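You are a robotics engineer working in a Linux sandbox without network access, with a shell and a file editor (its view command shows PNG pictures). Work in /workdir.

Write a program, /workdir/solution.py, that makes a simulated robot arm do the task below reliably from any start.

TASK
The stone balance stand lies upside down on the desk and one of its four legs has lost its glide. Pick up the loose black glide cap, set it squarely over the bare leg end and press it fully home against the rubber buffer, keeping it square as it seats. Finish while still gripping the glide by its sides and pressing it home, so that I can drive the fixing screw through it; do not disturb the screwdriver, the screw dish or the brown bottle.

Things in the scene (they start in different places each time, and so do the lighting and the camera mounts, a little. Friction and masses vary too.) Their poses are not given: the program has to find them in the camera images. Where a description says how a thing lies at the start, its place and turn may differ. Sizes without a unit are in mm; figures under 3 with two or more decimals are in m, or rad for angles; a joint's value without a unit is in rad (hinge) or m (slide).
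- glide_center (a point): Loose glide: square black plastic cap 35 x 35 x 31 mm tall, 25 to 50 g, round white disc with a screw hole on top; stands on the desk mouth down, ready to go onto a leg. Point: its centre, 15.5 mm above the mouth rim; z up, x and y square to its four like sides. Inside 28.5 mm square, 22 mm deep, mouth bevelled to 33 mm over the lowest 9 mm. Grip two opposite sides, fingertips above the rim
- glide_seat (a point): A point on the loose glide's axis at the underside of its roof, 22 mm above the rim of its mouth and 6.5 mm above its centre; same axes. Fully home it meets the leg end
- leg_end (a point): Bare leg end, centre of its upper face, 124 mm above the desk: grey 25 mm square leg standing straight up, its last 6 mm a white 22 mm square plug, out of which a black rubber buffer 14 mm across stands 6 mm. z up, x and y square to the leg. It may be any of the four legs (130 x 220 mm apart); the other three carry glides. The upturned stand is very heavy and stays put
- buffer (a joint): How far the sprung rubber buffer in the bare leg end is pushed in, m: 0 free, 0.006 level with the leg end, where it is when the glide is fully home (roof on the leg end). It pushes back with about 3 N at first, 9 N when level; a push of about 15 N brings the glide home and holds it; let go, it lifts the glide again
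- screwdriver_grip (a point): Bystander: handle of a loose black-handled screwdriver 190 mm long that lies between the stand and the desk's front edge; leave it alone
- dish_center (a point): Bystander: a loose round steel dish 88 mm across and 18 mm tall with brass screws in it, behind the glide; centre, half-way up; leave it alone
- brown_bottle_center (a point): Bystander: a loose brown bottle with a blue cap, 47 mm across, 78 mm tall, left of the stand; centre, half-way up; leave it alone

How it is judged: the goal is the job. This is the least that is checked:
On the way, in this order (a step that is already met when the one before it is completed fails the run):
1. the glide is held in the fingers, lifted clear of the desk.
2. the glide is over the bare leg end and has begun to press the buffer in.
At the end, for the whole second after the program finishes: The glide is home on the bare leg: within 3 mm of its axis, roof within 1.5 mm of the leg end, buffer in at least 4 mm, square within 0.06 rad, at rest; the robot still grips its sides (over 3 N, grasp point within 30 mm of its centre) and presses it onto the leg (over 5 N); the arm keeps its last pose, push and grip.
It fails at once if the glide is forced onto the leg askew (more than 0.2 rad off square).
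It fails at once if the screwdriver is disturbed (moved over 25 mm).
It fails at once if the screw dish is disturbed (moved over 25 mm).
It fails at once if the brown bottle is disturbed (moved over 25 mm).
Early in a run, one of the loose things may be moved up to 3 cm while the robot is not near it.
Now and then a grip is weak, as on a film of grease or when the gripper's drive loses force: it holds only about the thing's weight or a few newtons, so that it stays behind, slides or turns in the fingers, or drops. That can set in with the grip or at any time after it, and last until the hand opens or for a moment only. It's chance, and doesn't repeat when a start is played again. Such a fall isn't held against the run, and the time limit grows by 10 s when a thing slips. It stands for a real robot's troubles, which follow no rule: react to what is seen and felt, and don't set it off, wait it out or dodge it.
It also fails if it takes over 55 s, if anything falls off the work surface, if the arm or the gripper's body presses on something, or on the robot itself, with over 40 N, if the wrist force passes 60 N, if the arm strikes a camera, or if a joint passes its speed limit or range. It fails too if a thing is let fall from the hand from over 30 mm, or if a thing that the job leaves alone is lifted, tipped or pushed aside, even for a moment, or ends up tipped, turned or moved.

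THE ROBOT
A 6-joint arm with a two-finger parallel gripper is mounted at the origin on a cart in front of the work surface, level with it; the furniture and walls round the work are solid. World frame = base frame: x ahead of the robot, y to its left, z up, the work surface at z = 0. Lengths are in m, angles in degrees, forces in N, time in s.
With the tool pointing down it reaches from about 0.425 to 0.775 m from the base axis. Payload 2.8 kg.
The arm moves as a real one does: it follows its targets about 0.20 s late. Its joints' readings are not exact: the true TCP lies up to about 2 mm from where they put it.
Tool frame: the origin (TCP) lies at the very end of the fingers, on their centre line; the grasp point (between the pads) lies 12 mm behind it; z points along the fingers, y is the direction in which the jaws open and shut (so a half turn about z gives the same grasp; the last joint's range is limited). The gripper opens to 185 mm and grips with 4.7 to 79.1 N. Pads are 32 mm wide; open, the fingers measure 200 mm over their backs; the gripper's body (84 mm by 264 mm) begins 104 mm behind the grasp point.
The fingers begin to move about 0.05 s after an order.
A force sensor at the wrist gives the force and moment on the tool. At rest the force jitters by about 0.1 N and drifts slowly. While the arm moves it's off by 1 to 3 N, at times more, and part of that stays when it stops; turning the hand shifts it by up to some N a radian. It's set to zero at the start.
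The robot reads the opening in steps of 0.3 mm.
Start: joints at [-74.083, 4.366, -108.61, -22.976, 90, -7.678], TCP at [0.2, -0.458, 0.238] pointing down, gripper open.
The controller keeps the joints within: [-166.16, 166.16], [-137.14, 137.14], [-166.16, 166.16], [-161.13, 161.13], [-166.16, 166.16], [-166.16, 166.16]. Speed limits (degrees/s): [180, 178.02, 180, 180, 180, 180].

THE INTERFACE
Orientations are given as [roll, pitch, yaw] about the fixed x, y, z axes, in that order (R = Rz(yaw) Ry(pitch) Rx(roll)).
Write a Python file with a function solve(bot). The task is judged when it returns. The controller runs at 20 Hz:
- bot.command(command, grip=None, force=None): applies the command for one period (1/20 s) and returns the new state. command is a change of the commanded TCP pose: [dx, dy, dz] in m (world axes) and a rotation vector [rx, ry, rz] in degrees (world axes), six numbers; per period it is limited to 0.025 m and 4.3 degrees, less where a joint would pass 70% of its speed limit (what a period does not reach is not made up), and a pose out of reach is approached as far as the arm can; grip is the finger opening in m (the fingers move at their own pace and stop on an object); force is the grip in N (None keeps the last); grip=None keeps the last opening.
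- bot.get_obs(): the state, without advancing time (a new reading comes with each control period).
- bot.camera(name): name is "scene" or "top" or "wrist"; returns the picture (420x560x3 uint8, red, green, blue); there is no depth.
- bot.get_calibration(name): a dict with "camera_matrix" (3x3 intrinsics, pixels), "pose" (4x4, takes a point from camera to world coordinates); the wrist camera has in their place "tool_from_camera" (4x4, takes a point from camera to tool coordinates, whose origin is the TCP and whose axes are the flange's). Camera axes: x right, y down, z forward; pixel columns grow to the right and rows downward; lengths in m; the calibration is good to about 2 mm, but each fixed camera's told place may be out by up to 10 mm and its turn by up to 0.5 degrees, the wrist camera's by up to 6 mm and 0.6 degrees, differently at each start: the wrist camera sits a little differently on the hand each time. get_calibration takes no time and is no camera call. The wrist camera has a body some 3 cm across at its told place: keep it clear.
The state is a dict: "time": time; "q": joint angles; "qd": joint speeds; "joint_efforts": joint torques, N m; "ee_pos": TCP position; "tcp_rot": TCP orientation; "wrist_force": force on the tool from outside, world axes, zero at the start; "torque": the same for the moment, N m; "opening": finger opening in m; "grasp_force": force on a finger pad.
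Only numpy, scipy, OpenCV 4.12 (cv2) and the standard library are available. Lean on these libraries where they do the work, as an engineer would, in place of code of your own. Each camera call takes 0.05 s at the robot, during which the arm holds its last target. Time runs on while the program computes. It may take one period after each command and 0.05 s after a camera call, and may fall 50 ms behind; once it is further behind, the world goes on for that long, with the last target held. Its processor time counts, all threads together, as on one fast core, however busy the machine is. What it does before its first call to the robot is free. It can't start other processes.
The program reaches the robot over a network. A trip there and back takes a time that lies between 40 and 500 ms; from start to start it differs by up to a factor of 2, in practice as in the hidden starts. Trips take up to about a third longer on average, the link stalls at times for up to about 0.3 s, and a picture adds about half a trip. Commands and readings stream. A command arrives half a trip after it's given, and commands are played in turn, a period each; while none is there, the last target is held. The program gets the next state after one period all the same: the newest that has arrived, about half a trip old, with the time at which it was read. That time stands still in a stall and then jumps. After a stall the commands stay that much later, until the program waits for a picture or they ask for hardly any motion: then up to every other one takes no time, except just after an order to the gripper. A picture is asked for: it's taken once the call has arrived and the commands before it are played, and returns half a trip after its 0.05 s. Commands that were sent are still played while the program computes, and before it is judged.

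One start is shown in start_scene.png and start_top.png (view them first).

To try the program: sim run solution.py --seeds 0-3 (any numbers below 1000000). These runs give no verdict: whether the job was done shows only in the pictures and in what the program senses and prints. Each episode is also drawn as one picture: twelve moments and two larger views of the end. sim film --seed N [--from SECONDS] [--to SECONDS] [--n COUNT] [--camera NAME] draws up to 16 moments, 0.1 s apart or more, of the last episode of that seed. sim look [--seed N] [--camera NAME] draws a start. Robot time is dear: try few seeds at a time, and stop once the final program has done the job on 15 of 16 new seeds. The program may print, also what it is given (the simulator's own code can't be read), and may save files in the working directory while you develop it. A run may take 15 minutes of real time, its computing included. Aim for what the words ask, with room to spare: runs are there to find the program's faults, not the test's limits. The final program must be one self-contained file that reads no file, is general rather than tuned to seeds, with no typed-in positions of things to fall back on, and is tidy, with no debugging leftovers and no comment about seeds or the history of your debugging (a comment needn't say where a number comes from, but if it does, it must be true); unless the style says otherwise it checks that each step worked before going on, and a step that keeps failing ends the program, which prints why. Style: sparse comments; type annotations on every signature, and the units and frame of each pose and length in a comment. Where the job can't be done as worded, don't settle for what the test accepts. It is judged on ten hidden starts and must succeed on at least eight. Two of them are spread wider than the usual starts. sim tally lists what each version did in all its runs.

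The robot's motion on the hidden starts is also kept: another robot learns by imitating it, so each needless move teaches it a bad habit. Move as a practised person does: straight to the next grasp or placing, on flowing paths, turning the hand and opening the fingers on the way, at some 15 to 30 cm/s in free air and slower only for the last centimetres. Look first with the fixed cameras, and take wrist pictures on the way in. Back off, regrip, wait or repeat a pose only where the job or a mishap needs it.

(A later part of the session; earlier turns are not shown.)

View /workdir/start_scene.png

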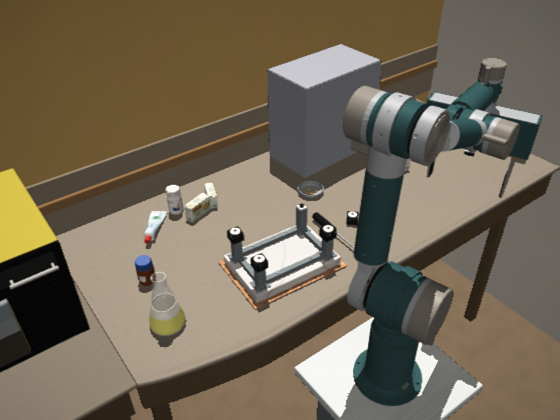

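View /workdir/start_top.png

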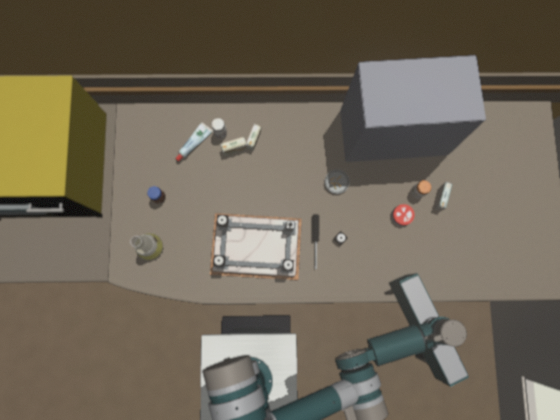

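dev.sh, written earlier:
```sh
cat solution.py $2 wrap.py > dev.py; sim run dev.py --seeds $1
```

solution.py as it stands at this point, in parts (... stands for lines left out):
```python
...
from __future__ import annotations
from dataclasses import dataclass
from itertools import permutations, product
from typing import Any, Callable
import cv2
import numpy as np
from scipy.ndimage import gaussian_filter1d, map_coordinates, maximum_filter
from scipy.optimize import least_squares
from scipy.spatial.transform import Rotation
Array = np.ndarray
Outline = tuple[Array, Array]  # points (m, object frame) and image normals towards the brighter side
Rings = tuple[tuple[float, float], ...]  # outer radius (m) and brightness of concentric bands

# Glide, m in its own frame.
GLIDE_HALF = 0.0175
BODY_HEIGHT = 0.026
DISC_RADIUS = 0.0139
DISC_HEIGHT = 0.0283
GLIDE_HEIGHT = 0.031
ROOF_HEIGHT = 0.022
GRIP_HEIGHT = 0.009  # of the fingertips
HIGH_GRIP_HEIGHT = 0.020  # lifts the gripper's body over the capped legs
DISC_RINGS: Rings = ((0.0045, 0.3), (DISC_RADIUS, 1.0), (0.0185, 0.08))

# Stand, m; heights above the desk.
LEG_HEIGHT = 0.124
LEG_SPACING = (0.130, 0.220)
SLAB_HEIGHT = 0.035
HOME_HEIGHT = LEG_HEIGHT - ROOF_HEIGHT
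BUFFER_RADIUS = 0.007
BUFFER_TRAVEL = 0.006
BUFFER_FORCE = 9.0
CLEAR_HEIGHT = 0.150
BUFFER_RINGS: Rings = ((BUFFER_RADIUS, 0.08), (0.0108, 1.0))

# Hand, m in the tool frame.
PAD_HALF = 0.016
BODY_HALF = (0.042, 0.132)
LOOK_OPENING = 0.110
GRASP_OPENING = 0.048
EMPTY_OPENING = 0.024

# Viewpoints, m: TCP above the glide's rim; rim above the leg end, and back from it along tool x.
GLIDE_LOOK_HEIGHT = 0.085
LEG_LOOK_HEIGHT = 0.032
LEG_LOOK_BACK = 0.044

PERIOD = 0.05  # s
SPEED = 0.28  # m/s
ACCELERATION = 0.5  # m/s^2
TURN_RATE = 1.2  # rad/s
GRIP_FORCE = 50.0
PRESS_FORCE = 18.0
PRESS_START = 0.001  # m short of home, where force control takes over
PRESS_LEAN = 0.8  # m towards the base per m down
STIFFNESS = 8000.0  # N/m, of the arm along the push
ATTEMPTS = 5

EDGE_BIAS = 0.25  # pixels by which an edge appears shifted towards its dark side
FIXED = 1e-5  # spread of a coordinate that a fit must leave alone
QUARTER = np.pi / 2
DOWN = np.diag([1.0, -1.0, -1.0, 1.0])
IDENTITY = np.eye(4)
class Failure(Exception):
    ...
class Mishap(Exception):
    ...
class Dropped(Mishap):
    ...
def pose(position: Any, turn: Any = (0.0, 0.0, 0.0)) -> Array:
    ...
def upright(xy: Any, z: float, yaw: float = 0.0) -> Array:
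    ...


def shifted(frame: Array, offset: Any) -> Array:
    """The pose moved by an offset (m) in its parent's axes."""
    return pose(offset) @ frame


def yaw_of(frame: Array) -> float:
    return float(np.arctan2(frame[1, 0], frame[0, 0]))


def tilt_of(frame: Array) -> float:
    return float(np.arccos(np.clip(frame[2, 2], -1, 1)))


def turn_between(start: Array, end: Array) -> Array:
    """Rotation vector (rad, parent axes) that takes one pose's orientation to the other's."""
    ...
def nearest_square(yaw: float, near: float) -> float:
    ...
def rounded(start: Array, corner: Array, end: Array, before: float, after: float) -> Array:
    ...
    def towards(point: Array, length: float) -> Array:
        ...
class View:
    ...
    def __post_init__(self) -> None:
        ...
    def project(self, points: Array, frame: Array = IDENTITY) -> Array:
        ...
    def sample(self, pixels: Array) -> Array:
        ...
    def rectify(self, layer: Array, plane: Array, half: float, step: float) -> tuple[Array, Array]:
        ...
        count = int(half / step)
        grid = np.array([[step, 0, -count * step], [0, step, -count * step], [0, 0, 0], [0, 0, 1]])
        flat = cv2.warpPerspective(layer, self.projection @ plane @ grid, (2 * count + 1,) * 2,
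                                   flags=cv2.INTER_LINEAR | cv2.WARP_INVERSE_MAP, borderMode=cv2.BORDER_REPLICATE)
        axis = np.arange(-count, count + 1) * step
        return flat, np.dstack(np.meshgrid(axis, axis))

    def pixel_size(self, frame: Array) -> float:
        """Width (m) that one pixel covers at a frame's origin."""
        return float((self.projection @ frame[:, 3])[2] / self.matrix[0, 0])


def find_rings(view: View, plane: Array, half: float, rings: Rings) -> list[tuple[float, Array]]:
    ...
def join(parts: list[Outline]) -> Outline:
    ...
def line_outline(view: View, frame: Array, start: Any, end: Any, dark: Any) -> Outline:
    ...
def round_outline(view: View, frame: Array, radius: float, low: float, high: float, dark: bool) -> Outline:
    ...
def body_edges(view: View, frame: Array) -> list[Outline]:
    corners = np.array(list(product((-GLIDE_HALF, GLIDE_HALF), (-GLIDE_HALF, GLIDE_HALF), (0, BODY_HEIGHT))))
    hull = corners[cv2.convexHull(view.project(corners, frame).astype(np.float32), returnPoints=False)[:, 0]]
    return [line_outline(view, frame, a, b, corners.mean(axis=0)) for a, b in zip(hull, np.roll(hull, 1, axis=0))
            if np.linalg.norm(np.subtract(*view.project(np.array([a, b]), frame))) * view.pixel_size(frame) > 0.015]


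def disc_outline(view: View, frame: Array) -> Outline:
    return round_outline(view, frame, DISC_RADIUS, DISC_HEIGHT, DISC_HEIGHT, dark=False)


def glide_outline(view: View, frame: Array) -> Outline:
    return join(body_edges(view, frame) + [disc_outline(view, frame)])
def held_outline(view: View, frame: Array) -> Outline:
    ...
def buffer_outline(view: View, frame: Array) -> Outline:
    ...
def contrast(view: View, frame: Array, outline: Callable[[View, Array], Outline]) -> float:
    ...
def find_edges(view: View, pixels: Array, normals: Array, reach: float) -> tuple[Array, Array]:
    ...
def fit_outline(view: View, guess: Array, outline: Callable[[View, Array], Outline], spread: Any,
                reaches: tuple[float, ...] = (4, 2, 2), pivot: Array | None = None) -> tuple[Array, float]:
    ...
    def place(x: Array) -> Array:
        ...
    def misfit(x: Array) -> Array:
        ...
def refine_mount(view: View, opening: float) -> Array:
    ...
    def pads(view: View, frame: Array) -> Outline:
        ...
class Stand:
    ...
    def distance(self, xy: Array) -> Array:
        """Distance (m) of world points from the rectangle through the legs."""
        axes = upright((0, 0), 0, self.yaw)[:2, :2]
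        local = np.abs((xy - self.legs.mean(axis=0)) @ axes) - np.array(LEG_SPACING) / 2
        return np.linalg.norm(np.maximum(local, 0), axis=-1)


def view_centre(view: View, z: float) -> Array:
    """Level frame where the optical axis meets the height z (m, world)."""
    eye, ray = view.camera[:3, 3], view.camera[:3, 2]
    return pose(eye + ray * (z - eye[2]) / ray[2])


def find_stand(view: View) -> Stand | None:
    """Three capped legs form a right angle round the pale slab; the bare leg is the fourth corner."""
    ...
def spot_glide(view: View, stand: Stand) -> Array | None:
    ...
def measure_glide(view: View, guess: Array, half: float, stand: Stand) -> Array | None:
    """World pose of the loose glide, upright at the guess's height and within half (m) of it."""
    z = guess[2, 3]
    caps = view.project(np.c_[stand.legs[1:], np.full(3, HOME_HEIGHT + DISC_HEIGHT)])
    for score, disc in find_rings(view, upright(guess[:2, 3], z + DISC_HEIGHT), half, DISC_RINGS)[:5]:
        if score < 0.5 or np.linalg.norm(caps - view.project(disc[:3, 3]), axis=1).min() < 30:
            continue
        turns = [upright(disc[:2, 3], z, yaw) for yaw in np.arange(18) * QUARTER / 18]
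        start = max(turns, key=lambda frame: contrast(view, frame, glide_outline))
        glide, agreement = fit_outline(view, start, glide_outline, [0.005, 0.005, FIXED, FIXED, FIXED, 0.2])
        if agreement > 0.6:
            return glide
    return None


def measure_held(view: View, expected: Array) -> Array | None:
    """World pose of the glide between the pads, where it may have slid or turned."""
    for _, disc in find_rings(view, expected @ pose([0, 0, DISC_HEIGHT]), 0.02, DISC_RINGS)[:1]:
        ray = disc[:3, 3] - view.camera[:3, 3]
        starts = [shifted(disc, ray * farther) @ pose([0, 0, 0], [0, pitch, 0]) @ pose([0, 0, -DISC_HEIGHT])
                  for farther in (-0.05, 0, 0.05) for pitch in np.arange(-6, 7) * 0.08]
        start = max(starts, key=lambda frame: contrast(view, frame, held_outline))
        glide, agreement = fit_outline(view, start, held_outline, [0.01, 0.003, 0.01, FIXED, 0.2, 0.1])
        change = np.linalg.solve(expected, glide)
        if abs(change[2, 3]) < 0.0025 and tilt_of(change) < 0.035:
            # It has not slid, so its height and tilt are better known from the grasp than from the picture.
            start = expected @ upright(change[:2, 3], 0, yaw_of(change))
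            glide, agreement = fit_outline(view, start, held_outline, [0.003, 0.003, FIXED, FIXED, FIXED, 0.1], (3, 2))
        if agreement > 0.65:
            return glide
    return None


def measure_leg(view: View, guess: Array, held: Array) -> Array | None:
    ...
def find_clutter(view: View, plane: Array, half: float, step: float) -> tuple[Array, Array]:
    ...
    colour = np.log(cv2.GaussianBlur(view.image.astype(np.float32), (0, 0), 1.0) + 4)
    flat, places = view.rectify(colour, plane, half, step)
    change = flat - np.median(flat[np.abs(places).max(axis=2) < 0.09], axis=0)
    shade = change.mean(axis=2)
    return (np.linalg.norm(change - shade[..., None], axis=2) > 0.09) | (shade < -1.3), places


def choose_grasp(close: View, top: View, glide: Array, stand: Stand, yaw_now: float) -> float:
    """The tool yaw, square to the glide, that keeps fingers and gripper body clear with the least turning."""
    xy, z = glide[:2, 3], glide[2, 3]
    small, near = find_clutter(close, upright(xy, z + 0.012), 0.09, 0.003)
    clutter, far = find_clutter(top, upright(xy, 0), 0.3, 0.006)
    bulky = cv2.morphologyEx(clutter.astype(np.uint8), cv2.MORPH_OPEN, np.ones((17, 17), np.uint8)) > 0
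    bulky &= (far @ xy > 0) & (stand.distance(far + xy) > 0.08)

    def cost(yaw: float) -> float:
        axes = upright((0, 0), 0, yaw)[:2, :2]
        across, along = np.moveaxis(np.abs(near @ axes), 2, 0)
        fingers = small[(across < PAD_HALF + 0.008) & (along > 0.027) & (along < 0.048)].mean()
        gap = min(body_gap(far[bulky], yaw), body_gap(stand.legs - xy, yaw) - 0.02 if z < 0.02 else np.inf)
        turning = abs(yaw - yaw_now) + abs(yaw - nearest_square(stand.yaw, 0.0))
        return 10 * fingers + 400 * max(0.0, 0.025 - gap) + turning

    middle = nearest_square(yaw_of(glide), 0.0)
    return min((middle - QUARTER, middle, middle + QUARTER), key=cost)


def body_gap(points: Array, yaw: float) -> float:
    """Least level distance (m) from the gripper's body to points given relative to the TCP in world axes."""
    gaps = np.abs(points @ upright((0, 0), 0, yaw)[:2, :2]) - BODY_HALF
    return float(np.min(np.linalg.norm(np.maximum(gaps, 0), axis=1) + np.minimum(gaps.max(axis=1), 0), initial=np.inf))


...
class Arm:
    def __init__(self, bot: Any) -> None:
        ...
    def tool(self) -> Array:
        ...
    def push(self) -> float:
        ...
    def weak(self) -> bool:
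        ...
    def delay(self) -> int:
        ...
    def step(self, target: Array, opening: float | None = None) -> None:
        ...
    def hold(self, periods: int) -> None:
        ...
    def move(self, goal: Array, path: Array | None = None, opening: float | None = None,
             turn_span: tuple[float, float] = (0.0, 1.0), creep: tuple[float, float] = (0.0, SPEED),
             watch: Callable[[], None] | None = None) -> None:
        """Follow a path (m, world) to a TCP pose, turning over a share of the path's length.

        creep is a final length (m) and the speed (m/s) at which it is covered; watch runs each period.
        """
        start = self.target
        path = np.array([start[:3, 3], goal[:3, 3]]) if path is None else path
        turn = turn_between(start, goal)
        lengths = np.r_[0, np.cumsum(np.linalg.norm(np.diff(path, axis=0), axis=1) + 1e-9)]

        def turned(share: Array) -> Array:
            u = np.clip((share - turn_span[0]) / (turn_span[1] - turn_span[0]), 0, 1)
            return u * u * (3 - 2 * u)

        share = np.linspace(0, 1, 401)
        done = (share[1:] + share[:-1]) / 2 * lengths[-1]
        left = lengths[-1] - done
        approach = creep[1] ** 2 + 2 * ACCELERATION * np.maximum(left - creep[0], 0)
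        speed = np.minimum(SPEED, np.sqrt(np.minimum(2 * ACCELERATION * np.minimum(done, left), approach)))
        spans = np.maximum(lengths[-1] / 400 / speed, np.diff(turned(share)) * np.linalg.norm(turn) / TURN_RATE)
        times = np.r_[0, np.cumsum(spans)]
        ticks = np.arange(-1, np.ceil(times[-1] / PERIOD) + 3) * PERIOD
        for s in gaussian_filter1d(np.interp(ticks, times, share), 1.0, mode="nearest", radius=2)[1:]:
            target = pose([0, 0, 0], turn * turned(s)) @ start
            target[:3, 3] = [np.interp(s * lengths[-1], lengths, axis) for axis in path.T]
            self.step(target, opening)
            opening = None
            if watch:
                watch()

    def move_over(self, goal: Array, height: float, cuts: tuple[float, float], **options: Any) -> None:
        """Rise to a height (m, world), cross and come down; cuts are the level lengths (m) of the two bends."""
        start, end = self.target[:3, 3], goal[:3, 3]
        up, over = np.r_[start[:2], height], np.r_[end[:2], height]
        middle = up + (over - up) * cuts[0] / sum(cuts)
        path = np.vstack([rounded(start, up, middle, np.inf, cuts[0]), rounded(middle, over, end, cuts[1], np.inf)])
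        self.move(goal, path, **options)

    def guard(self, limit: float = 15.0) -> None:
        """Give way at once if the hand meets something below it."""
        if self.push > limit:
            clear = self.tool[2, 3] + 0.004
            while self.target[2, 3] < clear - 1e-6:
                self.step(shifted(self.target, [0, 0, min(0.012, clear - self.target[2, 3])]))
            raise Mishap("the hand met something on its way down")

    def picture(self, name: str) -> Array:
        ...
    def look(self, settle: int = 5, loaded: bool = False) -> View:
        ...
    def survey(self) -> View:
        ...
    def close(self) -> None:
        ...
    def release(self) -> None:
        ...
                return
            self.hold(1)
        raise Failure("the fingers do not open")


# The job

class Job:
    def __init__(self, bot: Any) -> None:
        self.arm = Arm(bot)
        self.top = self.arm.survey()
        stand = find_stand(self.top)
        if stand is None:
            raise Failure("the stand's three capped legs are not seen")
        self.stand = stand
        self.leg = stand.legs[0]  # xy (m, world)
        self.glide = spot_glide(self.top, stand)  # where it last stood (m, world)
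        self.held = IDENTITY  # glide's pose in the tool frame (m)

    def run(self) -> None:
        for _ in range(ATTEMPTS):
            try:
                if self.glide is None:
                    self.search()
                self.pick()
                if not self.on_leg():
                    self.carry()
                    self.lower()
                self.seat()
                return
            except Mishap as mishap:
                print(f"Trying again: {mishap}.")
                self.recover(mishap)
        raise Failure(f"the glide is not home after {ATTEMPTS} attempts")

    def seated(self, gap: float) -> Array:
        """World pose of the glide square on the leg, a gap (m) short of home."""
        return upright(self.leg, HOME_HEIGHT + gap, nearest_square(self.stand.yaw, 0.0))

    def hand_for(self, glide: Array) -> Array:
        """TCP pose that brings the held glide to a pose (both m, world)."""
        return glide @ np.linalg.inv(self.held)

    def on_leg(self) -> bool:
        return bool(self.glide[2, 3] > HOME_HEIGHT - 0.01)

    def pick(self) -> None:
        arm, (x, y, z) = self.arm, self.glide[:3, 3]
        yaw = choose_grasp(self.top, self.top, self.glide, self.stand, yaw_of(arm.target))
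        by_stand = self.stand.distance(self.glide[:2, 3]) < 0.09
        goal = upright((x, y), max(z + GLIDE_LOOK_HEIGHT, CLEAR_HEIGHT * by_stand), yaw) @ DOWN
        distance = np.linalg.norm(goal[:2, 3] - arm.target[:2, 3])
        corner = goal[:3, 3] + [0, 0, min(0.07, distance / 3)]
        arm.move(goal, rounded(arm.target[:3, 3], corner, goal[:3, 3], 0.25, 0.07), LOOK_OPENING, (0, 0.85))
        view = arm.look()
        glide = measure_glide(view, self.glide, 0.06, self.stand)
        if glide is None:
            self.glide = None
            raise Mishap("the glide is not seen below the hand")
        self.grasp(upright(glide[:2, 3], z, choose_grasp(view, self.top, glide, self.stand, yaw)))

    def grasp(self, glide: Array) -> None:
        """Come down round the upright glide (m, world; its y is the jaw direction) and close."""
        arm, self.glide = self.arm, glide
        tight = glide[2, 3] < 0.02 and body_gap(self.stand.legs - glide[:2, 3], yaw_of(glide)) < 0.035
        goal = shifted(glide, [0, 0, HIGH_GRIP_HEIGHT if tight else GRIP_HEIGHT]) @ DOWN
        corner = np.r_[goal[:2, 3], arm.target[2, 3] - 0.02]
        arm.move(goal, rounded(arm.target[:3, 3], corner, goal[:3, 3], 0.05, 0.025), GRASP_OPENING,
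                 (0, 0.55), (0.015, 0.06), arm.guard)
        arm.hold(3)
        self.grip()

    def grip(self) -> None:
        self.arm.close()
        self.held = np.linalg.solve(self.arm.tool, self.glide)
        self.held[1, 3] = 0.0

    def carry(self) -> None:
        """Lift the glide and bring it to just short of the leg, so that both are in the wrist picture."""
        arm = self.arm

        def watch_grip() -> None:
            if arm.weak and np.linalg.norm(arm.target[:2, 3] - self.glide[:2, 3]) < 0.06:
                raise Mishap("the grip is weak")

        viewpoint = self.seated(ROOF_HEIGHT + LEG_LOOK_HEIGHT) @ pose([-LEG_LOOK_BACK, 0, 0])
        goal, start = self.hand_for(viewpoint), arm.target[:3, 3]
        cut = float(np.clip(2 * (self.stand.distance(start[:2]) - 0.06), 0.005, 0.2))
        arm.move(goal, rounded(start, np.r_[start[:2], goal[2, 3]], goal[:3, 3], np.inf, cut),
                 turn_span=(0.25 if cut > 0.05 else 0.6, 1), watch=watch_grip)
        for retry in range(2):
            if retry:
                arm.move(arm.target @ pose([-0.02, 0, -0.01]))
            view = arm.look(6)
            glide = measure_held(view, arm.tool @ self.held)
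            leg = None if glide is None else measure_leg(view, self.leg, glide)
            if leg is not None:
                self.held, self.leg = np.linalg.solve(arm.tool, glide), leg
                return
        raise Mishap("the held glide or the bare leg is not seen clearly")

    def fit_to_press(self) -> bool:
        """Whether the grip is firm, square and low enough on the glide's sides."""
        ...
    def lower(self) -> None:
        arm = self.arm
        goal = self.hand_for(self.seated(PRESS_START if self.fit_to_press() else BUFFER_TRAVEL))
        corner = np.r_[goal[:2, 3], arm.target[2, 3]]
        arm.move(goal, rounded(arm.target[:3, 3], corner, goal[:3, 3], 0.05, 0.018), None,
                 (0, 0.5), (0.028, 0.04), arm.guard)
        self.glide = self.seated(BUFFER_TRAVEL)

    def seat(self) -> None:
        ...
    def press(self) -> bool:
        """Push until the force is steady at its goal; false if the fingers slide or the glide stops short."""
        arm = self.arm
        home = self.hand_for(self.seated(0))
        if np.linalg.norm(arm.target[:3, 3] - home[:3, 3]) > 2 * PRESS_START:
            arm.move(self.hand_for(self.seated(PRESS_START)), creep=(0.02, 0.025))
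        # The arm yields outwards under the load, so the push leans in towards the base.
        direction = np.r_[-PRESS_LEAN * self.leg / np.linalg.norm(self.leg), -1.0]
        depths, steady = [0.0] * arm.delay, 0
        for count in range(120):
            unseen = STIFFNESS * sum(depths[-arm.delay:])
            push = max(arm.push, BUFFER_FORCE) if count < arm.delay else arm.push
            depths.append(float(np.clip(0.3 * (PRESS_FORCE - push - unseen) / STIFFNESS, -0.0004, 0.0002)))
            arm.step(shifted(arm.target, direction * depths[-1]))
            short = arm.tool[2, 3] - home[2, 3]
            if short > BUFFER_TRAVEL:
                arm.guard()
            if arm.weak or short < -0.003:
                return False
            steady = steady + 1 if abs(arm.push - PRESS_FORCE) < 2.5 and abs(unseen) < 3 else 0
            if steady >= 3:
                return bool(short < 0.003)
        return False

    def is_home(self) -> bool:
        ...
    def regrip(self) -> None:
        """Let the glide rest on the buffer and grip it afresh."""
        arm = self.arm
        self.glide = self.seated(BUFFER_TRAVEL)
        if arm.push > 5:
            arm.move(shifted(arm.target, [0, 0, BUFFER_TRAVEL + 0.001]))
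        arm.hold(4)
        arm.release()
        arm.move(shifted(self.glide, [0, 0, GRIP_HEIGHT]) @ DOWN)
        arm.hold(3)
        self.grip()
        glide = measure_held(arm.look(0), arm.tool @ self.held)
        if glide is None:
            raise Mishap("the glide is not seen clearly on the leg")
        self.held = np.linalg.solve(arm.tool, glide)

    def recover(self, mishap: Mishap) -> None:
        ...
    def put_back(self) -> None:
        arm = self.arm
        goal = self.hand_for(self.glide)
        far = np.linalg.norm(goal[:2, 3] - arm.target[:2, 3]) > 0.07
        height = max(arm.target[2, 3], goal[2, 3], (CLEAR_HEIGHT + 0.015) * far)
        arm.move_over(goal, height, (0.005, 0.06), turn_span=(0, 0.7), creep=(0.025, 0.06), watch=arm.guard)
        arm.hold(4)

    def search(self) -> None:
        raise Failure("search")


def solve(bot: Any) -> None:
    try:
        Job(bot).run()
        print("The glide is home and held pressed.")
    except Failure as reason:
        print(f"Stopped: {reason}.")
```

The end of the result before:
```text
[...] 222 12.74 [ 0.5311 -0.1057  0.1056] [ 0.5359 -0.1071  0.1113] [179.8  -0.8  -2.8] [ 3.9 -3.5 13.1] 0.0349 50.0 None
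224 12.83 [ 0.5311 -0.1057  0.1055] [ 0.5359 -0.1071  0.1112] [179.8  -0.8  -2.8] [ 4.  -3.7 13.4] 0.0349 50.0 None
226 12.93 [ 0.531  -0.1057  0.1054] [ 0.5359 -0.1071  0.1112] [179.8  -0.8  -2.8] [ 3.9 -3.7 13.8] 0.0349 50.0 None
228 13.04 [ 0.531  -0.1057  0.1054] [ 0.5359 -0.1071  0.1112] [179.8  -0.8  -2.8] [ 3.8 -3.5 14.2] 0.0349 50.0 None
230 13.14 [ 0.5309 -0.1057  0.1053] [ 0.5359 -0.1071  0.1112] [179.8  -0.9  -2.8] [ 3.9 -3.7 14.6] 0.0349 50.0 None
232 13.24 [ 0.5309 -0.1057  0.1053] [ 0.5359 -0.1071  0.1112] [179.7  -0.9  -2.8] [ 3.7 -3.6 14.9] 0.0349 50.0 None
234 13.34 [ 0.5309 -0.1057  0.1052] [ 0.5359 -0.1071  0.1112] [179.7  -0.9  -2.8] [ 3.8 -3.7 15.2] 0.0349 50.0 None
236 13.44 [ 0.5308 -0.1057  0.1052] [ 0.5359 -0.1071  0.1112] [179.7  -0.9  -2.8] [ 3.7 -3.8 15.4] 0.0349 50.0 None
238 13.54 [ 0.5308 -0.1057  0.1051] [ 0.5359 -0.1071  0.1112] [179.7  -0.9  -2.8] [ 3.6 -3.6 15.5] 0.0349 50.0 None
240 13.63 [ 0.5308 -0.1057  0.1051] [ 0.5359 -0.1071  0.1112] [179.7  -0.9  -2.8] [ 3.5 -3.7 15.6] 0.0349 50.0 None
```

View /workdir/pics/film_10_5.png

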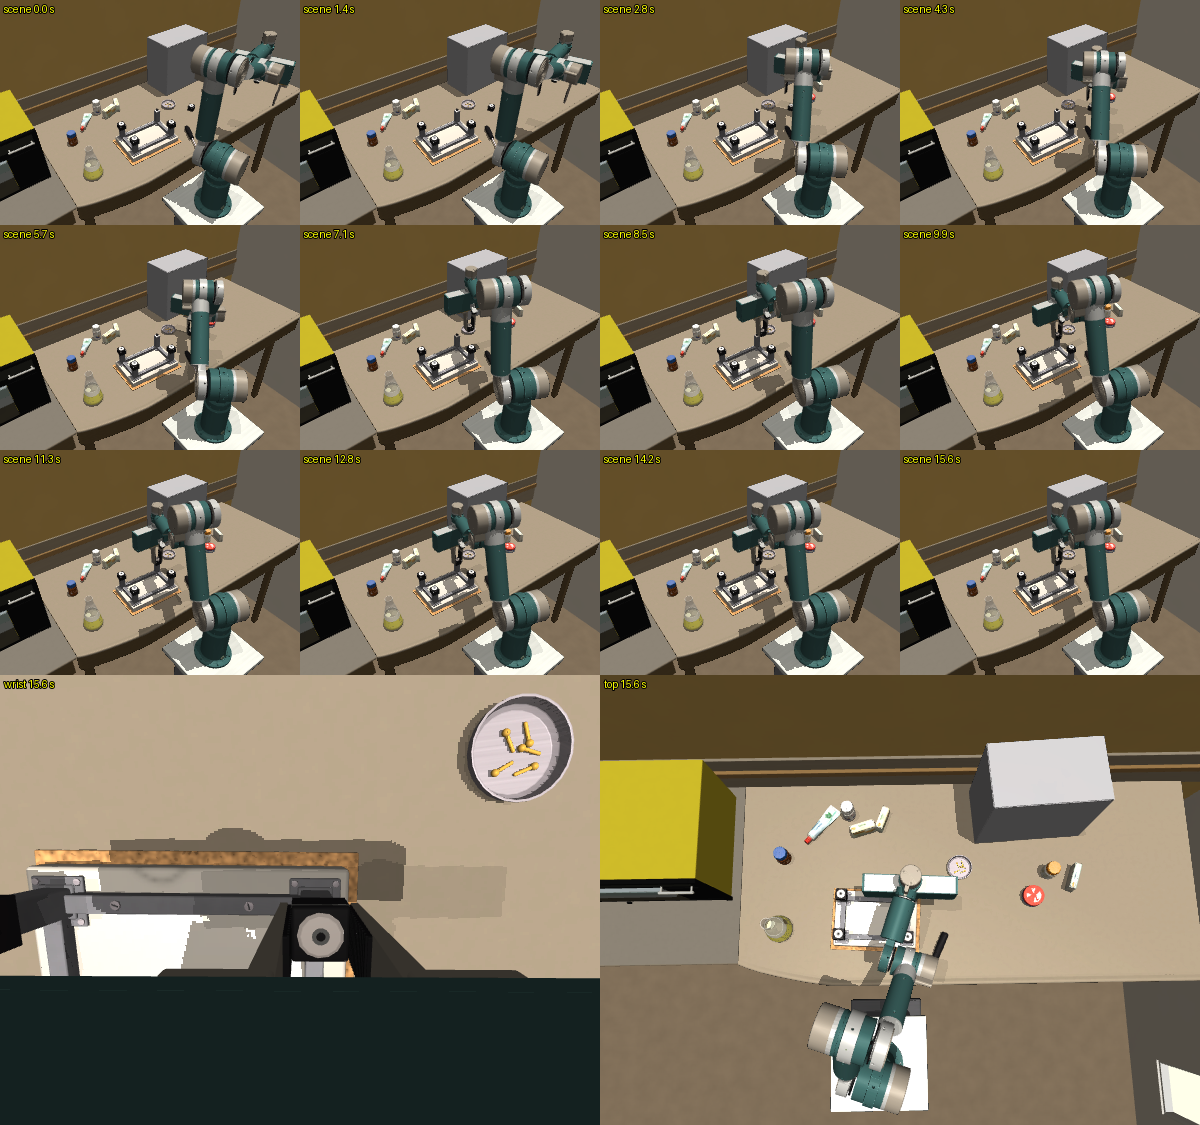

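```bash
cd /workdir; cat > t5.py <<'E'
from solution import *
import pickle
np.set_printoptions(precision=4,suppress=True,linewidth=200)
log,pics,cw,g,leg=pickle.load(open('d/p1.pkl','rb'))
K=cw['camera_matrix'];X=cw['tool_from_camera']@pose([-.0028,-.0025,.0019],[-.001,.006,.0054])
tp=lambda s:pose(s["ee_pos"], Rotation.from_euler("xyz", s["tcp_rot"], degrees=True).as_rotvec())
V=lambda i:View(pics[i][1],K,tp(pics[i][3])@X)
a,b=V(6),V(7)
for name,(u,v) in dict(stain=(141,179),screw=(132,93),screw2=(236,92),screw3=(143,214),cork=(318,63),bracket=(78,112)).items():
    d=a.camera[:3,:3]@np.linalg.solve(K,[u,v,1]);best=[]
    for z in np.arange(-.005,.08,.001):
        p=a.camera[:3,3]+d*(z-a.camera[2,3])/d[2]
        x,y=[w.rectify(w.grey,pose(p),.011,.001)[0].ravel() for w in(a,b)];best.append((np.corrcoef(x,y)[0,1],z))
    print(name,max(best))
cv2.imwrite('d/v.png',np.hstack([cv2.resize(pics[10][1][180:330,150:310,::-1],None,fx=5,fy=5,interpolation=cv2.INTER_CUBIC),cv2.resize(pics[7][1][:250,:340,::-1],None,fx=3,fy=3)]))
import glob
for f in glob.glob('d/r_*.pkl'):
    l,p,c=pickle.load(open(f,'rb'));g=cv2.cvtColor(p[2][1],cv2.COLOR_RGB2GRAY);print(f,np.percentile(g[:310],[5,20,50,80]),np.percentile(g[200:260,260:330],[2,8,15]))
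E
python3 t5.py
```

View /workdir/d/v.png

```text
stain (np.float64(0.9952083042408991), np.float64(0.029))
screw (np.float64(0.9359310295935432), np.float64(0.039))
screw2 (np.float64(0.920291858973593), np.float64(0.036000000000000004))
screw3 (np.float64(0.9536976564219264), np.float64(0.038000000000000006))
cork (np.float64(0.15087959507290602), np.float64(0.079))
bracket (np.float64(0.9766421436462135), np.float64(0.041))
d/r_0.30591.pkl [ 62.  84. 185. 191.] [18. 24. 64.]
d/r_0.30134.pkl [ 67. 121. 169. 174.] [50. 76. 94.]
d/r_0.28003.pkl [ 34.  73. 212. 222.] [ 28.  60. 107.]
d/r_0.30435.pkl [ 34. 117. 193. 199.] [ 34.  53. 103.]
d/r_0.28604.pkl [ 42. 101. 151. 156.] [16. 27. 37.]
d/r_0.29112.pkl [ 51.  83. 117. 177.] [15. 52. 73.]
```

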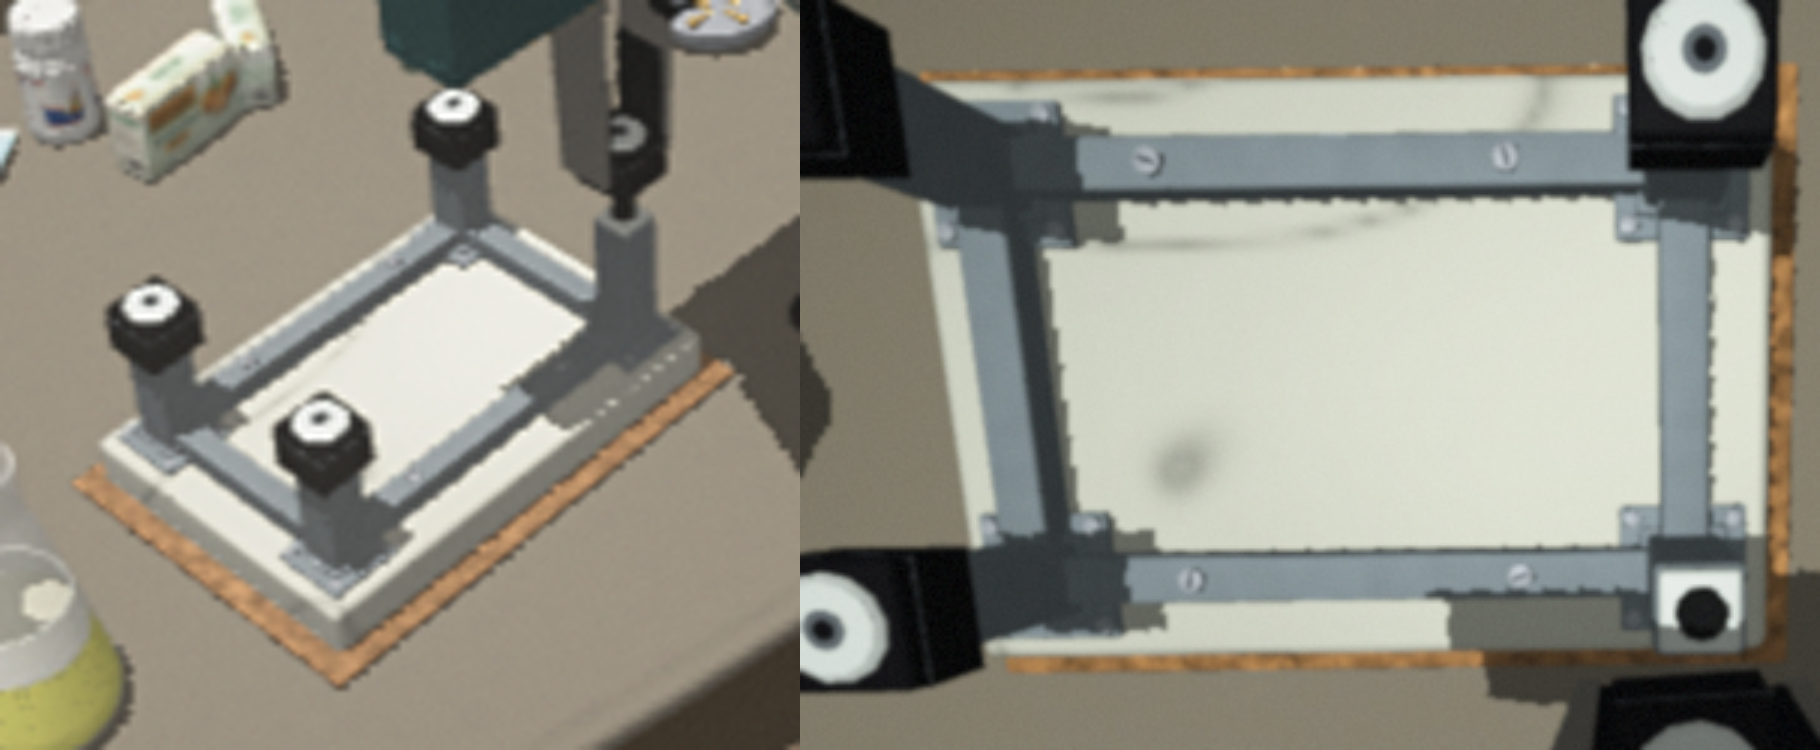

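```bash
cd /workdir; python3 - <<'E'
s=open('solution.py').read()
def rep(a,b,n=1):
    global s
    assert s.count(a)>=1,a
    s=s.replace(a,b)
rep("SLAB_HEIGHT = 0.035\n","SLAB_HEIGHT = 0.028\nSLAB_MARGIN = 0.033  # beyond the legs' axes\nRAIL_HEIGHT = 0.038\n")
rep("PRESS_START = 0.001  # m short of home, where force control takes over\nPRESS_LEAN = 0.8","PRESS_LEAN = 0.35")
rep("STIFFNESS = 8000.0","STIFFNESS = 11000.0")
rep("PRESS_FORCE = 18.0","PRESS_FORCE = 18.5")
rep("ATTEMPTS = 5","RIGHTING_TILT = 1.13  # the most that the hand leans when it stands a toppled glide up\nATTEMPTS = 5")
rep("GLIDE_HEIGHT = 0.031\n","GLIDE_HEIGHT = 0.031\nBODY_CENTRE = np.array([0, 0, BODY_HEIGHT / 2, 1])\nBODY_CORNERS = np.array(list(product((-GLIDE_HALF, GLIDE_HALF), (-GLIDE_HALF, GLIDE_HALF), (0, BODY_HEIGHT))))\n")
rep('''    corners = np.array(list(product((-GLIDE_HALF, GLIDE_HALF), (-GLIDE_HALF, GLIDE_HALF), (0, BODY_HEIGHT))))
    hull = corners[cv2.convexHull(view.project(corners, frame).astype(np.float32), returnPoints=False)[:, 0]]
    return [line_outline(view, frame, a, b, corners.mean(axis=0)) for a, b in zip(hull, np.roll(hull, 1, axis=0))
''','''    hull = BODY_CORNERS[cv2.convexHull(view.project(BODY_CORNERS, frame).astype(np.float32), returnPoints=False)[:, 0]]
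    return [line_outline(view, frame, a, b, BODY_CENTRE[:3]) for a, b in zip(hull, np.roll(hull, 1, axis=0))
''')
rep('''def disc_outline''','''def body_outline(view: View, frame: Array) -> Outline:
    return join(body_edges(view, frame))


def disc_outline''')
rep('''    return float(np.arctan2(frame[1, 0], frame[0, 0]))
''','''    return float(np.arctan2(-frame[0, 1], frame[1, 1]))
''')
rep('''def yaw_of(frame: Array) -> float:
''','''def yaw_of(frame: Array) -> float:
    """Yaw (rad) of a pose whose y axis is about level."""
''')
rep('''def tilt_of''','''def lowest_corner(glide: Array) -> float:
    """Height (m, world) of the glide's lowest corner."""
    return float(np.min(BODY_CORNERS * [1, 1, GLIDE_HEIGHT / BODY_HEIGHT] @ glide[2, :3]) + glide[2, 3])


def tilt_of''')
rep('''    def pixel_size''','''    def point_at(self, pixel: Any, z: float) -> Array:
        """Point (m, the view's frame) where a pixel's ray meets the height z."""
        ray = self.camera[:3, :3] @ np.linalg.solve(self.matrix, [pixel[0], pixel[1], 1.0])
        return self.camera[:3, 3] + ray * (z - self.camera[2, 3]) / ray[2]

    def pixel_size''')
rep('''    eye, ray = view.camera[:3, 3], view.camera[:3, 2]
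    return pose(eye + ray * (z - eye[2]) / ray[2])
''','''    return pose(view.point_at(view.matrix[:2, 2], z))
''')
rep('''

def view_centre''','''
    def hides(self, view: View, pixel: Array) -> bool:
        """Whether a pixel lies on one of the three fitted glides."""
        caps = [upright(xy, HOME_HEIGHT + BODY_HEIGHT) for xy in self.legs[1:]]
        return any(np.linalg.norm(view.project(cap[:3, 3]) - pixel) * view.pixel_size(cap) < 0.028 for cap in caps)

    def finger_gap(self, xy: Array, yaw: float, height: float) -> float:
        """Level clearance (m) between the stand and the open fingers, their tips at xy and height (m, world)."""
        outline = np.array(list(product((-PAD_HALF, 0, PAD_HALF), (-0.036, -0.024, 0.024, 0.036))))
        points = xy + outline @ upright((0, 0), 0, yaw)[:2, :2].T
        if height < RAIL_HEIGHT:
            return float(self.distance(points).min() - SLAB_MARGIN)
        return float(np.linalg.norm(points[:, None] - self.legs, axis=2).min() - 0.022)


def view_centre''')
rep('''    caps = view.project(np.c_[stand.legs[1:], np.full(3, HOME_HEIGHT + DISC_HEIGHT)])
''','')
rep("np.linalg.norm(caps - view.project(disc[:3, 3]), axis=1).min() < 30:","stand.hides(view, view.project(disc[:3, 3])):")
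rep('''def measure_held''','''def overlap(view: View, glide: Array, blob: Array, origin: Array) -> float:
    """Intersection over union of the glide's black parts and a mask whose first pixel lies at origin."""
    def fill(points: Array, value: int) -> None:
        pixels = np.round((view.project(points, glide) - origin) * 16).astype(np.int32)
        cv2.fillConvexPoly(drawn, cv2.convexHull(pixels), value, cv2.LINE_AA, 4)

    drawn = np.zeros(blob.shape, np.uint8)
    fill(BODY_CORNERS, 255)
    if np.linalg.solve(glide, view.camera[:, 3])[2] > BODY_HEIGHT:
        ring = DISC_RADIUS * np.exp(2j * np.pi * np.arange(12) / 12)
        fill(np.array([(p.real, p.imag, z) for p in ring for z in (BODY_HEIGHT, DISC_HEIGHT)]), 0)
    return float(np.sum((drawn > 160) & blob) / max(np.sum((drawn > 160) | blob), 1))


def explain_blob(view: View, blob: Array, origin: Array, stand: Stand) -> tuple[float, Array]:
    """Overlap and world pose (y level) of the resting glide that best accounts for a dark mask."""
    moments = cv2.moments(cv2.convexHull(cv2.findNonZero(blob.astype(np.uint8))))
    pixel = origin + np.array([moments["m10"], moments["m01"]]) / moments["m00"]
    reach = stand.distance(view.point_at(pixel, SLAB_HEIGHT)[:2])
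    support = SLAB_HEIGHT if reach < SLAB_MARGIN else 0.0
    leaning = reach < SLAB_MARGIN + 0.025
    guesses = []
    for pitch, yaw in product(np.linspace(0, np.pi, 7 if leaning else 3), np.arange(24) * np.pi / 12):
        glide = upright((0, 0), 0, yaw) @ pose([0, 0, 0], [0, pitch, 0])
        centre = (glide @ BODY_CENTRE)[:3]
        guesses.append(shifted(glide, view.point_at(pixel, support + centre[2] - lowest_corner(glide)) - centre))
    fits = []
    for guess in sorted(guesses, key=lambda glide: -overlap(view, glide, blob, origin))[:6]:
        pivot = upright((guess @ BODY_CENTRE)[:2], (guess @ BODY_CENTRE)[2], yaw_of(guess))
        glide, agreement = fit_outline(view, guess, body_outline, [0.004, 0.004, FIXED, FIXED, FIXED, 0.15],
                                       (3, 2), pivot)
        fits.append((overlap(view, glide, blob, origin) * (agreement > 0.45), glide))
    return max(fits, key=lambda fit: fit[0])


def find_fallen(view: View, stand: Stand, near: Array, within: float) -> Array | None:
    """World pose of the glide, however it has come to rest, within a distance (m) of a world xy."""
    brightest = cv2.GaussianBlur(view.image, (0, 0), 0.6).max(axis=2)
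    best, found = 0.72, None
    for share in (0.17, 0.24, 0.32):
        dark = (brightest < share * np.percentile(brightest, 85)).astype(np.uint8)
        _, labels, boxes, centres = cv2.connectedComponentsWithStats(dark)
        for label, ((left, top, width, height, area), pixel) in enumerate(zip(boxes, centres)):
            place = view.point_at(pixel, GLIDE_HALF)
            size = view.pixel_size(pose(place))
            if (not label or not 0.028 < min(width, height) * size <= max(width, height) * size < 0.07
                    or area * size ** 2 < 0.0004 or np.linalg.norm(place[:2] - near) > within
                    or stand.hides(view, pixel)):
                continue
            blob = np.pad(labels[top:top + height, left:left + width] == label, 12)
            score, glide = explain_blob(view, blob, np.array([left, top]) - 12, stand)
            if score > best:
                best, found = score, glide
    return found


def measure_held''')
a=s.index("def choose_grasp");b=s.index("def body_gap")
s=s[:a]+'''def grip_height(glide: Array, stand: Stand, yaw: float) -> float:
    """Height (m, world) of the fingertips for a grasp from above with the given tool yaw."""
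    centre = glide @ BODY_CENTRE
    height = centre[2] + GRIP_HEIGHT - BODY_CENTRE[2]
    if stand.distance(centre[:2]) < SLAB_MARGIN:
        return max(height, RAIL_HEIGHT + 0.004)
    return max(height, HIGH_GRIP_HEIGHT * (body_gap(stand.legs - centre[:2], yaw) < 0.035))


def choose_grasp(close: View, top: View, glide: Array, stand: Stand, yaw_now: float) -> float:
    """The tool yaw, square to the glide, that keeps fingers and gripper body clear with the least turning."""
    xy, z = (glide @ BODY_CENTRE)[:2], lowest_corner(glide)
    small, near = find_clutter(close, upright(xy, z + 0.012), 0.09, 0.003)
    clutter, far = find_clutter(top, upright(xy, 0), 0.3, 0.006)
    bulky = cv2.morphologyEx(clutter.astype(np.uint8), cv2.MORPH_OPEN, np.ones((17, 17), np.uint8)) > 0
    bulky &= (far[..., 0] > 0) & (stand.distance(far + xy) > 0.08)

    def cost(yaw: float) -> float:
        turning = abs(yaw - yaw_now) + abs(yaw - nearest_square(stand.yaw, 0.0))
        crowding = max(0.0, 0.012 - stand.finger_gap(xy, yaw, grip_height(glide, stand, yaw)))
        if z > 0.02:
            return turning + 2000 * crowding
        across, along = np.moveaxis(np.abs(near @ upright((0, 0), 0, yaw)[:2, :2]), 2, 0)
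        fingers = small[(across < PAD_HALF + 0.008) & (along > 0.027) & (along < 0.048)].mean()
        gap = min(body_gap(far[bulky], yaw), body_gap(stand.legs - xy, yaw) - 0.02)
        return turning + 2000 * crowding + 10 * fingers + 400 * np.clip(0.025 - gap, 0, 0.04)

    middle = nearest_square(yaw_of(glide), 0.0)
    return min((middle - QUARTER, middle, middle + QUARTER), key=cost)


def choose_spot(top: View, stand: Stand, desk: Array) -> Array:
    """Level world pose of a free place near a bare desk point (xy, m); the hand has room to lean along its -x."""
    clutter, places = find_clutter(top, upright(desk, 0), 0.36, 0.01)
    clutter, places = clutter & (np.linalg.norm(places, axis=2) > 0.035), places + desk

    def cost(spot: Array) -> float:
        local = (places - spot[:2, 3]) @ spot[:2, :2]
        under_hand = (np.abs(local[..., 0] + 0.13) < 0.08) & (np.abs(local[..., 1]) < 0.16)
        beyond_base = local[..., 1] < 0
        return (30 * clutter[np.linalg.norm(local, axis=2) < 0.075].mean()
                + 10 * np.sum(clutter & under_hand & beyond_base) / max(np.sum(under_hand), 1)
                + 100 * max(0.0, 0.08 - stand.distance(places[under_hand]).min(initial=1.0))
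                + 10 * max(0.0, 0.18 - stand.distance(spot[:2, 3])) + np.linalg.norm(spot[:2, 3] - desk))

    bearings = np.arctan2(desk[1], desk[0]) + np.linspace(-0.3, 0.3, 13)
    return min((upright(radius * np.array([np.cos(b), np.sin(b)]), 0, b + QUARTER)
                for radius in np.linspace(0.48, 0.62, 8) for b in bearings), key=cost)


'''+s[b:]
rep('''             watch: Callable[[], None] | None = None) -> None:''','''             watch: Callable[[], None] | None = None, acceleration: float = ACCELERATION) -> None:''')
rep("2 * ACCELERATION *","2 * acceleration *")
rep('''    def guard(self, limit: float = 15.0) -> None:''','''    def guard(self) -> None:''')
rep("if self.push > limit:","if self.push > CONTACT_FORCE:")
rep("PRESS_FORCE = 18.5","CONTACT_FORCE = 14.0\nPRESS_FORCE = 18.5")
a=s.index("class Job");b=s.index("    def carry(self)")
s=s[:a]+'''class Job:
    def __init__(self, bot: Any) -> None:
        self.arm = Arm(bot)
        for _ in range(3):
            self.top = self.arm.survey()
            stand = find_stand(self.top)
            if stand is not None:
                break
        else:
            raise Failure("the stand's three capped legs are not seen")
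        self.stand = stand
        self.glide = spot_glide(self.top, stand)  # where it last lay (m, world); None if unknown
        self.desk = None if self.glide is None else self.glide[:2, 3]  # a point of bare desk (m, world)
        self.held = IDENTITY  # glide's pose in the tool frame (m)

    def run(self) -> None:
        for _ in range(ATTEMPTS):
            try:
                if self.glide is None:
                    self.search()
                self.pick()
                if tilt_of(self.glide) > 0.2:
                    print("The glide lies toppled; standing it up.")
                    self.stand_up()
                    continue
                if not self.on_leg():
                    self.carry()
                    self.lower()
                self.seat()
                return
            except Mishap as mishap:
                print(f"Trying again: {mishap}.")
                self.recover(mishap)
        raise Failure(f"the glide is not home after {ATTEMPTS} attempts")

    def seated(self, gap: float) -> Array:
        """World pose of the glide square on the leg, a gap (m) short of home."""
        return upright(self.stand.legs[0], HOME_HEIGHT + gap, nearest_square(self.stand.yaw, 0.0))

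    def hand_for(self, glide: Array) -> Array:
        """TCP pose that brings the held glide to a pose (both m, world)."""
        return glide @ np.linalg.inv(self.held)

    def on_leg(self) -> bool:
        return bool(self.glide[2, 3] > HOME_HEIGHT - 0.01)

    def pick(self) -> None:
        arm, xy = self.arm, (self.glide @ BODY_CENTRE)[:2]
        standing = tilt_of(self.glide) < 0.2
        yaw = self.grasp_yaw(self.top)
        by_stand = self.stand.distance(xy) < 0.11
        goal = upright(xy, max(lowest_corner(self.glide) + GLIDE_LOOK_HEIGHT, CLEAR_HEIGHT * by_stand), yaw) @ DOWN
        start = arm.target[:3, 3]
        corner = np.r_[xy, goal[2, 3] + min(0.07, np.linalg.norm(xy - start[:2]) / 3)]
        if start[2] < goal[2, 3]:
            corner = np.r_[start[:2], goal[2, 3]]
        arm.move(goal, rounded(start, corner, goal[:3, 3], 0.25, 0.07), LOOK_OPENING,
                 (0.5, 1) if start[2] < goal[2, 3] else (0, 0.85))
        view = arm.look()
        seen = measure_glide(view, self.glide, 0.06, self.stand) if standing else None
        self.glide = find_fallen(view, self.stand, xy, 0.08) if seen is None else seen
        if self.glide is None:
            raise Mishap("the glide is not seen below the hand")
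        self.grasp(self.grasp_yaw(view))

    def grasp_yaw(self, view: View) -> float:
        """Tool yaw for the grasp; a toppled glide must be held across its own axis."""
        if abs(np.sin(tilt_of(self.glide))) < 0.2:
            return choose_grasp(view, self.top, self.glide, self.stand, yaw_of(self.arm.target @ DOWN))
        return float(np.arctan(np.tan(yaw_of(self.glide))))

    def grasp(self, yaw: float) -> None:
        arm, xy = self.arm, (self.glide @ BODY_CENTRE)[:2]
        if abs(np.sin(tilt_of(self.glide))) < 0.2:
            self.glide = self.glide @ pose([0, 0, 0], self.glide[2, :3] * (yaw - yaw_of(self.glide)))
        goal = upright(xy, grip_height(self.glide, self.stand, yaw), yaw) @ DOWN
        if not self.on_leg() and self.stand.finger_gap(xy, yaw, goal[2, 3]) < 0:
            raise Failure("the glide lies too close to the stand for the fingers to get round it")
        corner = np.r_[xy, arm.target[2, 3] - 0.02]
        arm.move(goal, rounded(arm.target[:3, 3], corner, goal[:3, 3], 0.05, 0.025), GRASP_OPENING,
                 (0, 0.5), (0.015, 0.06) if self.stand.distance(xy) > 0.09 else (0.05, 0.05), arm.guard)
        arm.hold(3)
        self.grip()

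    def grip(self) -> None:
        self.arm.close()
        self.held = np.linalg.solve(self.arm.tool, self.glide)
        self.held[1, 3] = 0.0

'''+s[b:]
rep("measure_leg(view, self.leg, glide)","measure_leg(view, self.stand.legs[0], glide)")
rep("                self.held, self.leg = np.linalg.solve(arm.tool, glide), leg\n","                self.held = np.linalg.solve(arm.tool, glide)\n                self.stand.legs += leg - self.stand.legs[0]\n")
rep("PRESS_START if self.fit_to_press() else BUFFER_TRAVEL","0.0 if self.fit_to_press() else BUFFER_TRAVEL")
rep("(0, 0.5), (0.028, 0.04), arm.guard)","(0, 0.5), (0.028, 0.04), arm.guard, ACCELERATION / 2)")
rep('''        if np.linalg.norm(arm.target[:3, 3] - home[:3, 3]) > 2 * PRESS_START:
            arm.move(self.hand_for(self.seated(PRESS_START)), creep=(0.02, 0.025))
''','''        if not np.allclose(arm.target, home, atol=1e-4):
            arm.move(home, turn_span=(0, 0.5), creep=(0.02, 0.025))
''')
rep("direction = np.r_[-PRESS_LEAN * self.leg / np.linalg.norm(self.leg), -1.0]","direction = np.r_[-PRESS_LEAN * home[:2, 3] / np.linalg.norm(home[:2, 3]), -1.0]")
a=s.index("    def search(self)");b=s.index("def solve")
s=s[:a]+'''    def search(self) -> None:
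        """Look for the glide from above: where the hand is, then round the stand."""
        arm, middle = self.arm, self.stand.legs.mean(axis=0)
        here = arm.tool[:2, 3]
        for xy in (here, middle, (here + middle) / 2 - [0.08, 0.12], middle + [0, -0.35]):
            xy = xy * max(1.0, 0.44 / np.linalg.norm(xy))
            goal = upright(xy, SEARCH_HEIGHT, nearest_square(self.stand.yaw, 0.0)) @ DOWN
            arm.move_over(goal, SEARCH_HEIGHT, (0.03, 0.001), opening=SEARCH_OPENING, turn_span=(0.3, 1))
            view = arm.look(3)
            self.glide = measure_glide(view, self.seated(BUFFER_TRAVEL), 0.012, self.stand)
            if self.glide is None:
                self.glide = find_fallen(view, self.stand, xy, 0.4)
            if self.glide is None:
                self.glide = measure_glide(view, upright(xy, 0), 0.25, self.stand)
            if self.glide is not None:
                if not 0.36 < np.linalg.norm(self.glide[:2, 3]) < 0.79:
                    raise Failure("the glide lies out of reach")
                return
        raise Failure("the glide cannot be found")

    def stand_up(self) -> None:
        """Set the toppled glide down on free desk with the hand leaning, so that it settles mouth down."""
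        arm, pitch = self.arm, tilt_of(self.glide)
        spot = choose_spot(self.top, self.stand, self.glide[:2, 3] if self.desk is None else self.desk)
        lean = min(pitch, RIGHTING_TILT)

        def resting(angle: float) -> Array:
            glide = pose([0, 0, 0], [0, angle, 0])
            centre = glide @ BODY_CENTRE
            return spot @ shifted(glide, [-centre[0], 0, 0.004 - lowest_corner(glide)])

        above = shifted(self.hand_for(resting(pitch)), [0, 0, 0.12])
        yaw, end = yaw_of(arm.target @ DOWN), yaw_of(above @ DOWN)
        end -= 2 * np.pi * (end > 0.75 * np.pi)
        height = CLEAR_HEIGHT + 0.025
        halfway = upright((arm.target[:2, 3] + above[:2, 3]) / 2, height, (yaw + end) / 2) @ DOWN
        arm.move_over(halfway, height, (0.01, 0.001), turn_span=(0.6, 1))
        arm.move(above)
        goal = self.hand_for(resting(pitch - lean))
        arm.move(goal, turn_span=(0, 0.8), creep=(0.02, 0.05))
        arm.hold(4)
        arm.release()
        arm.move(above, turn_span=(0.25, 1))
        self.glide = resting(QUARTER * round((pitch - lean) / QUARTER))
        self.glide[2, 3] -= lowest_corner(self.glide)


'''+s[b:]
rep("LOOK_OPENING = 0.110\n","SEARCH_OPENING = 0.180\nLOOK_OPENING = 0.110\n")
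rep("GLIDE_LOOK_HEIGHT = 0.085\n","SEARCH_HEIGHT = 0.22\nGLIDE_LOOK_HEIGHT = 0.085\n")
open('solution.py','w').write(s)
E
cat > inj.py <<'E'

_Job=Job
_DROP=%s
class Job(_Job):
    n=0
    def carry(s):
        if s.n: return super().carry()
        s.n=1;arm=s.arm;b=arm.bot;orig=b.command;st={'k':0}
        def cmd(c,grip=None,force=None):
            d=np.linalg.norm(arm.target[:2,3]-s.stand.legs[0])
            if st['k']==0 and d<_DROP: st['k']=1;print('inject',arm.target[:3,3]);return orig(c,grip=0.045,force=force)
            if st['k']:
                st['k']+=1
                if st['k']==6: b.command=orig;return orig(c,grip=0.0,force=force)
            return orig(c,grip=grip,force=force)
        b.command=cmd
        return super().carry()
    def pick(s):
        print('pick',round(s.arm.state['time'],1),s.glide[:3,3],round(tilt_of(s.glide),2),round(yaw_of(s.glide),2));super().pick()
        print(' picked',round(s.arm.state['time'],1),s.glide[:3,3],round(tilt_of(s.glide),2),round(yaw_of(s.glide),2),s.arm.state['opening'])
E
printf "$(cat inj.py)\n" 0.10 > i1.py; sh dev.sh 2,4 i1.py
```

```text
seed 2: ran (30.64 s, 1.57 s of it while the program computed)
  peaks (forces smoothed over 0.04 s; joint_speed as a share of its limit): {'wrist_N': 2.99, 'joint_speed': 0.43}
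  printed:
    pick 0.4 [ 0.5712 -0.2853  0.    ] 0.0 1.43
     picked 5.0 [ 0.5781 -0.2777  0.    ] 0.0 -1.73 0.034944
    inject [ 0.482  -0.0198  0.1648]
    Trying again: the glide slipped out of the fingers.
    pick 13.1 [ 0.3458 -0.153   0.0175] 1.57 1.04
    Trying again: the glide is not seen below the hand.
    pick 17.9 [ 0.3476 -0.1533  0.0175] 1.57 1.07
    Trying again: the glide is not seen below the hand.
    pick 22.3 [ 0.3478 -0.1533  0.0175] 1.57 1.07
    Trying again: the glide is not seen below the hand.
    pick 26.9 [ 0.3478 -0.1533  0.0175] 1.57 1.07
    Trying again: the glide is not seen below the hand.
    Stopped: the glide is not home after 5 attempts.
    log 0.29112 trip 0.17
seed 4: ran (24.58 s, 0.45 s of it while the program computed)
  peaks (forces smoothed over 0.04 s; joint_speed as a share of its limit): {'wrist_N': 19.41, 'joint_speed': 0.44}
  printed:
    pick 0.7 [ 0.5022 -0.3246  0.    ] 0.0 0.52
     picked 5.2 [ 0.514  -0.3294 -0.    ] 0.0 -1.06 0.034944
    inject [ 0.5711 -0.1387  0.1646]
    Trying again: the glide slipped out of the fingers.
    pick 9.3 [ 0.5683 -0.1644  0.    ] 0.0 1.2
     picked 13.8 [ 0.5683 -0.1652  0.    ] 0.0 1.2 0.034631999999999996
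    Taking a fresh grip on the leg.
    Push 17.4 N, grip 50 N, 1.2 mm off the axis, -0.1 mm from home, 0.008 rad off square.
    The glide is home and held pressed.
    log 0.30435 trip 0.26
seed 2 drawn, picture: /workdir/pics/film_12_2.png
seed 4 drawn, picture: /workdir/pics/film_12_4.png
2 run
```

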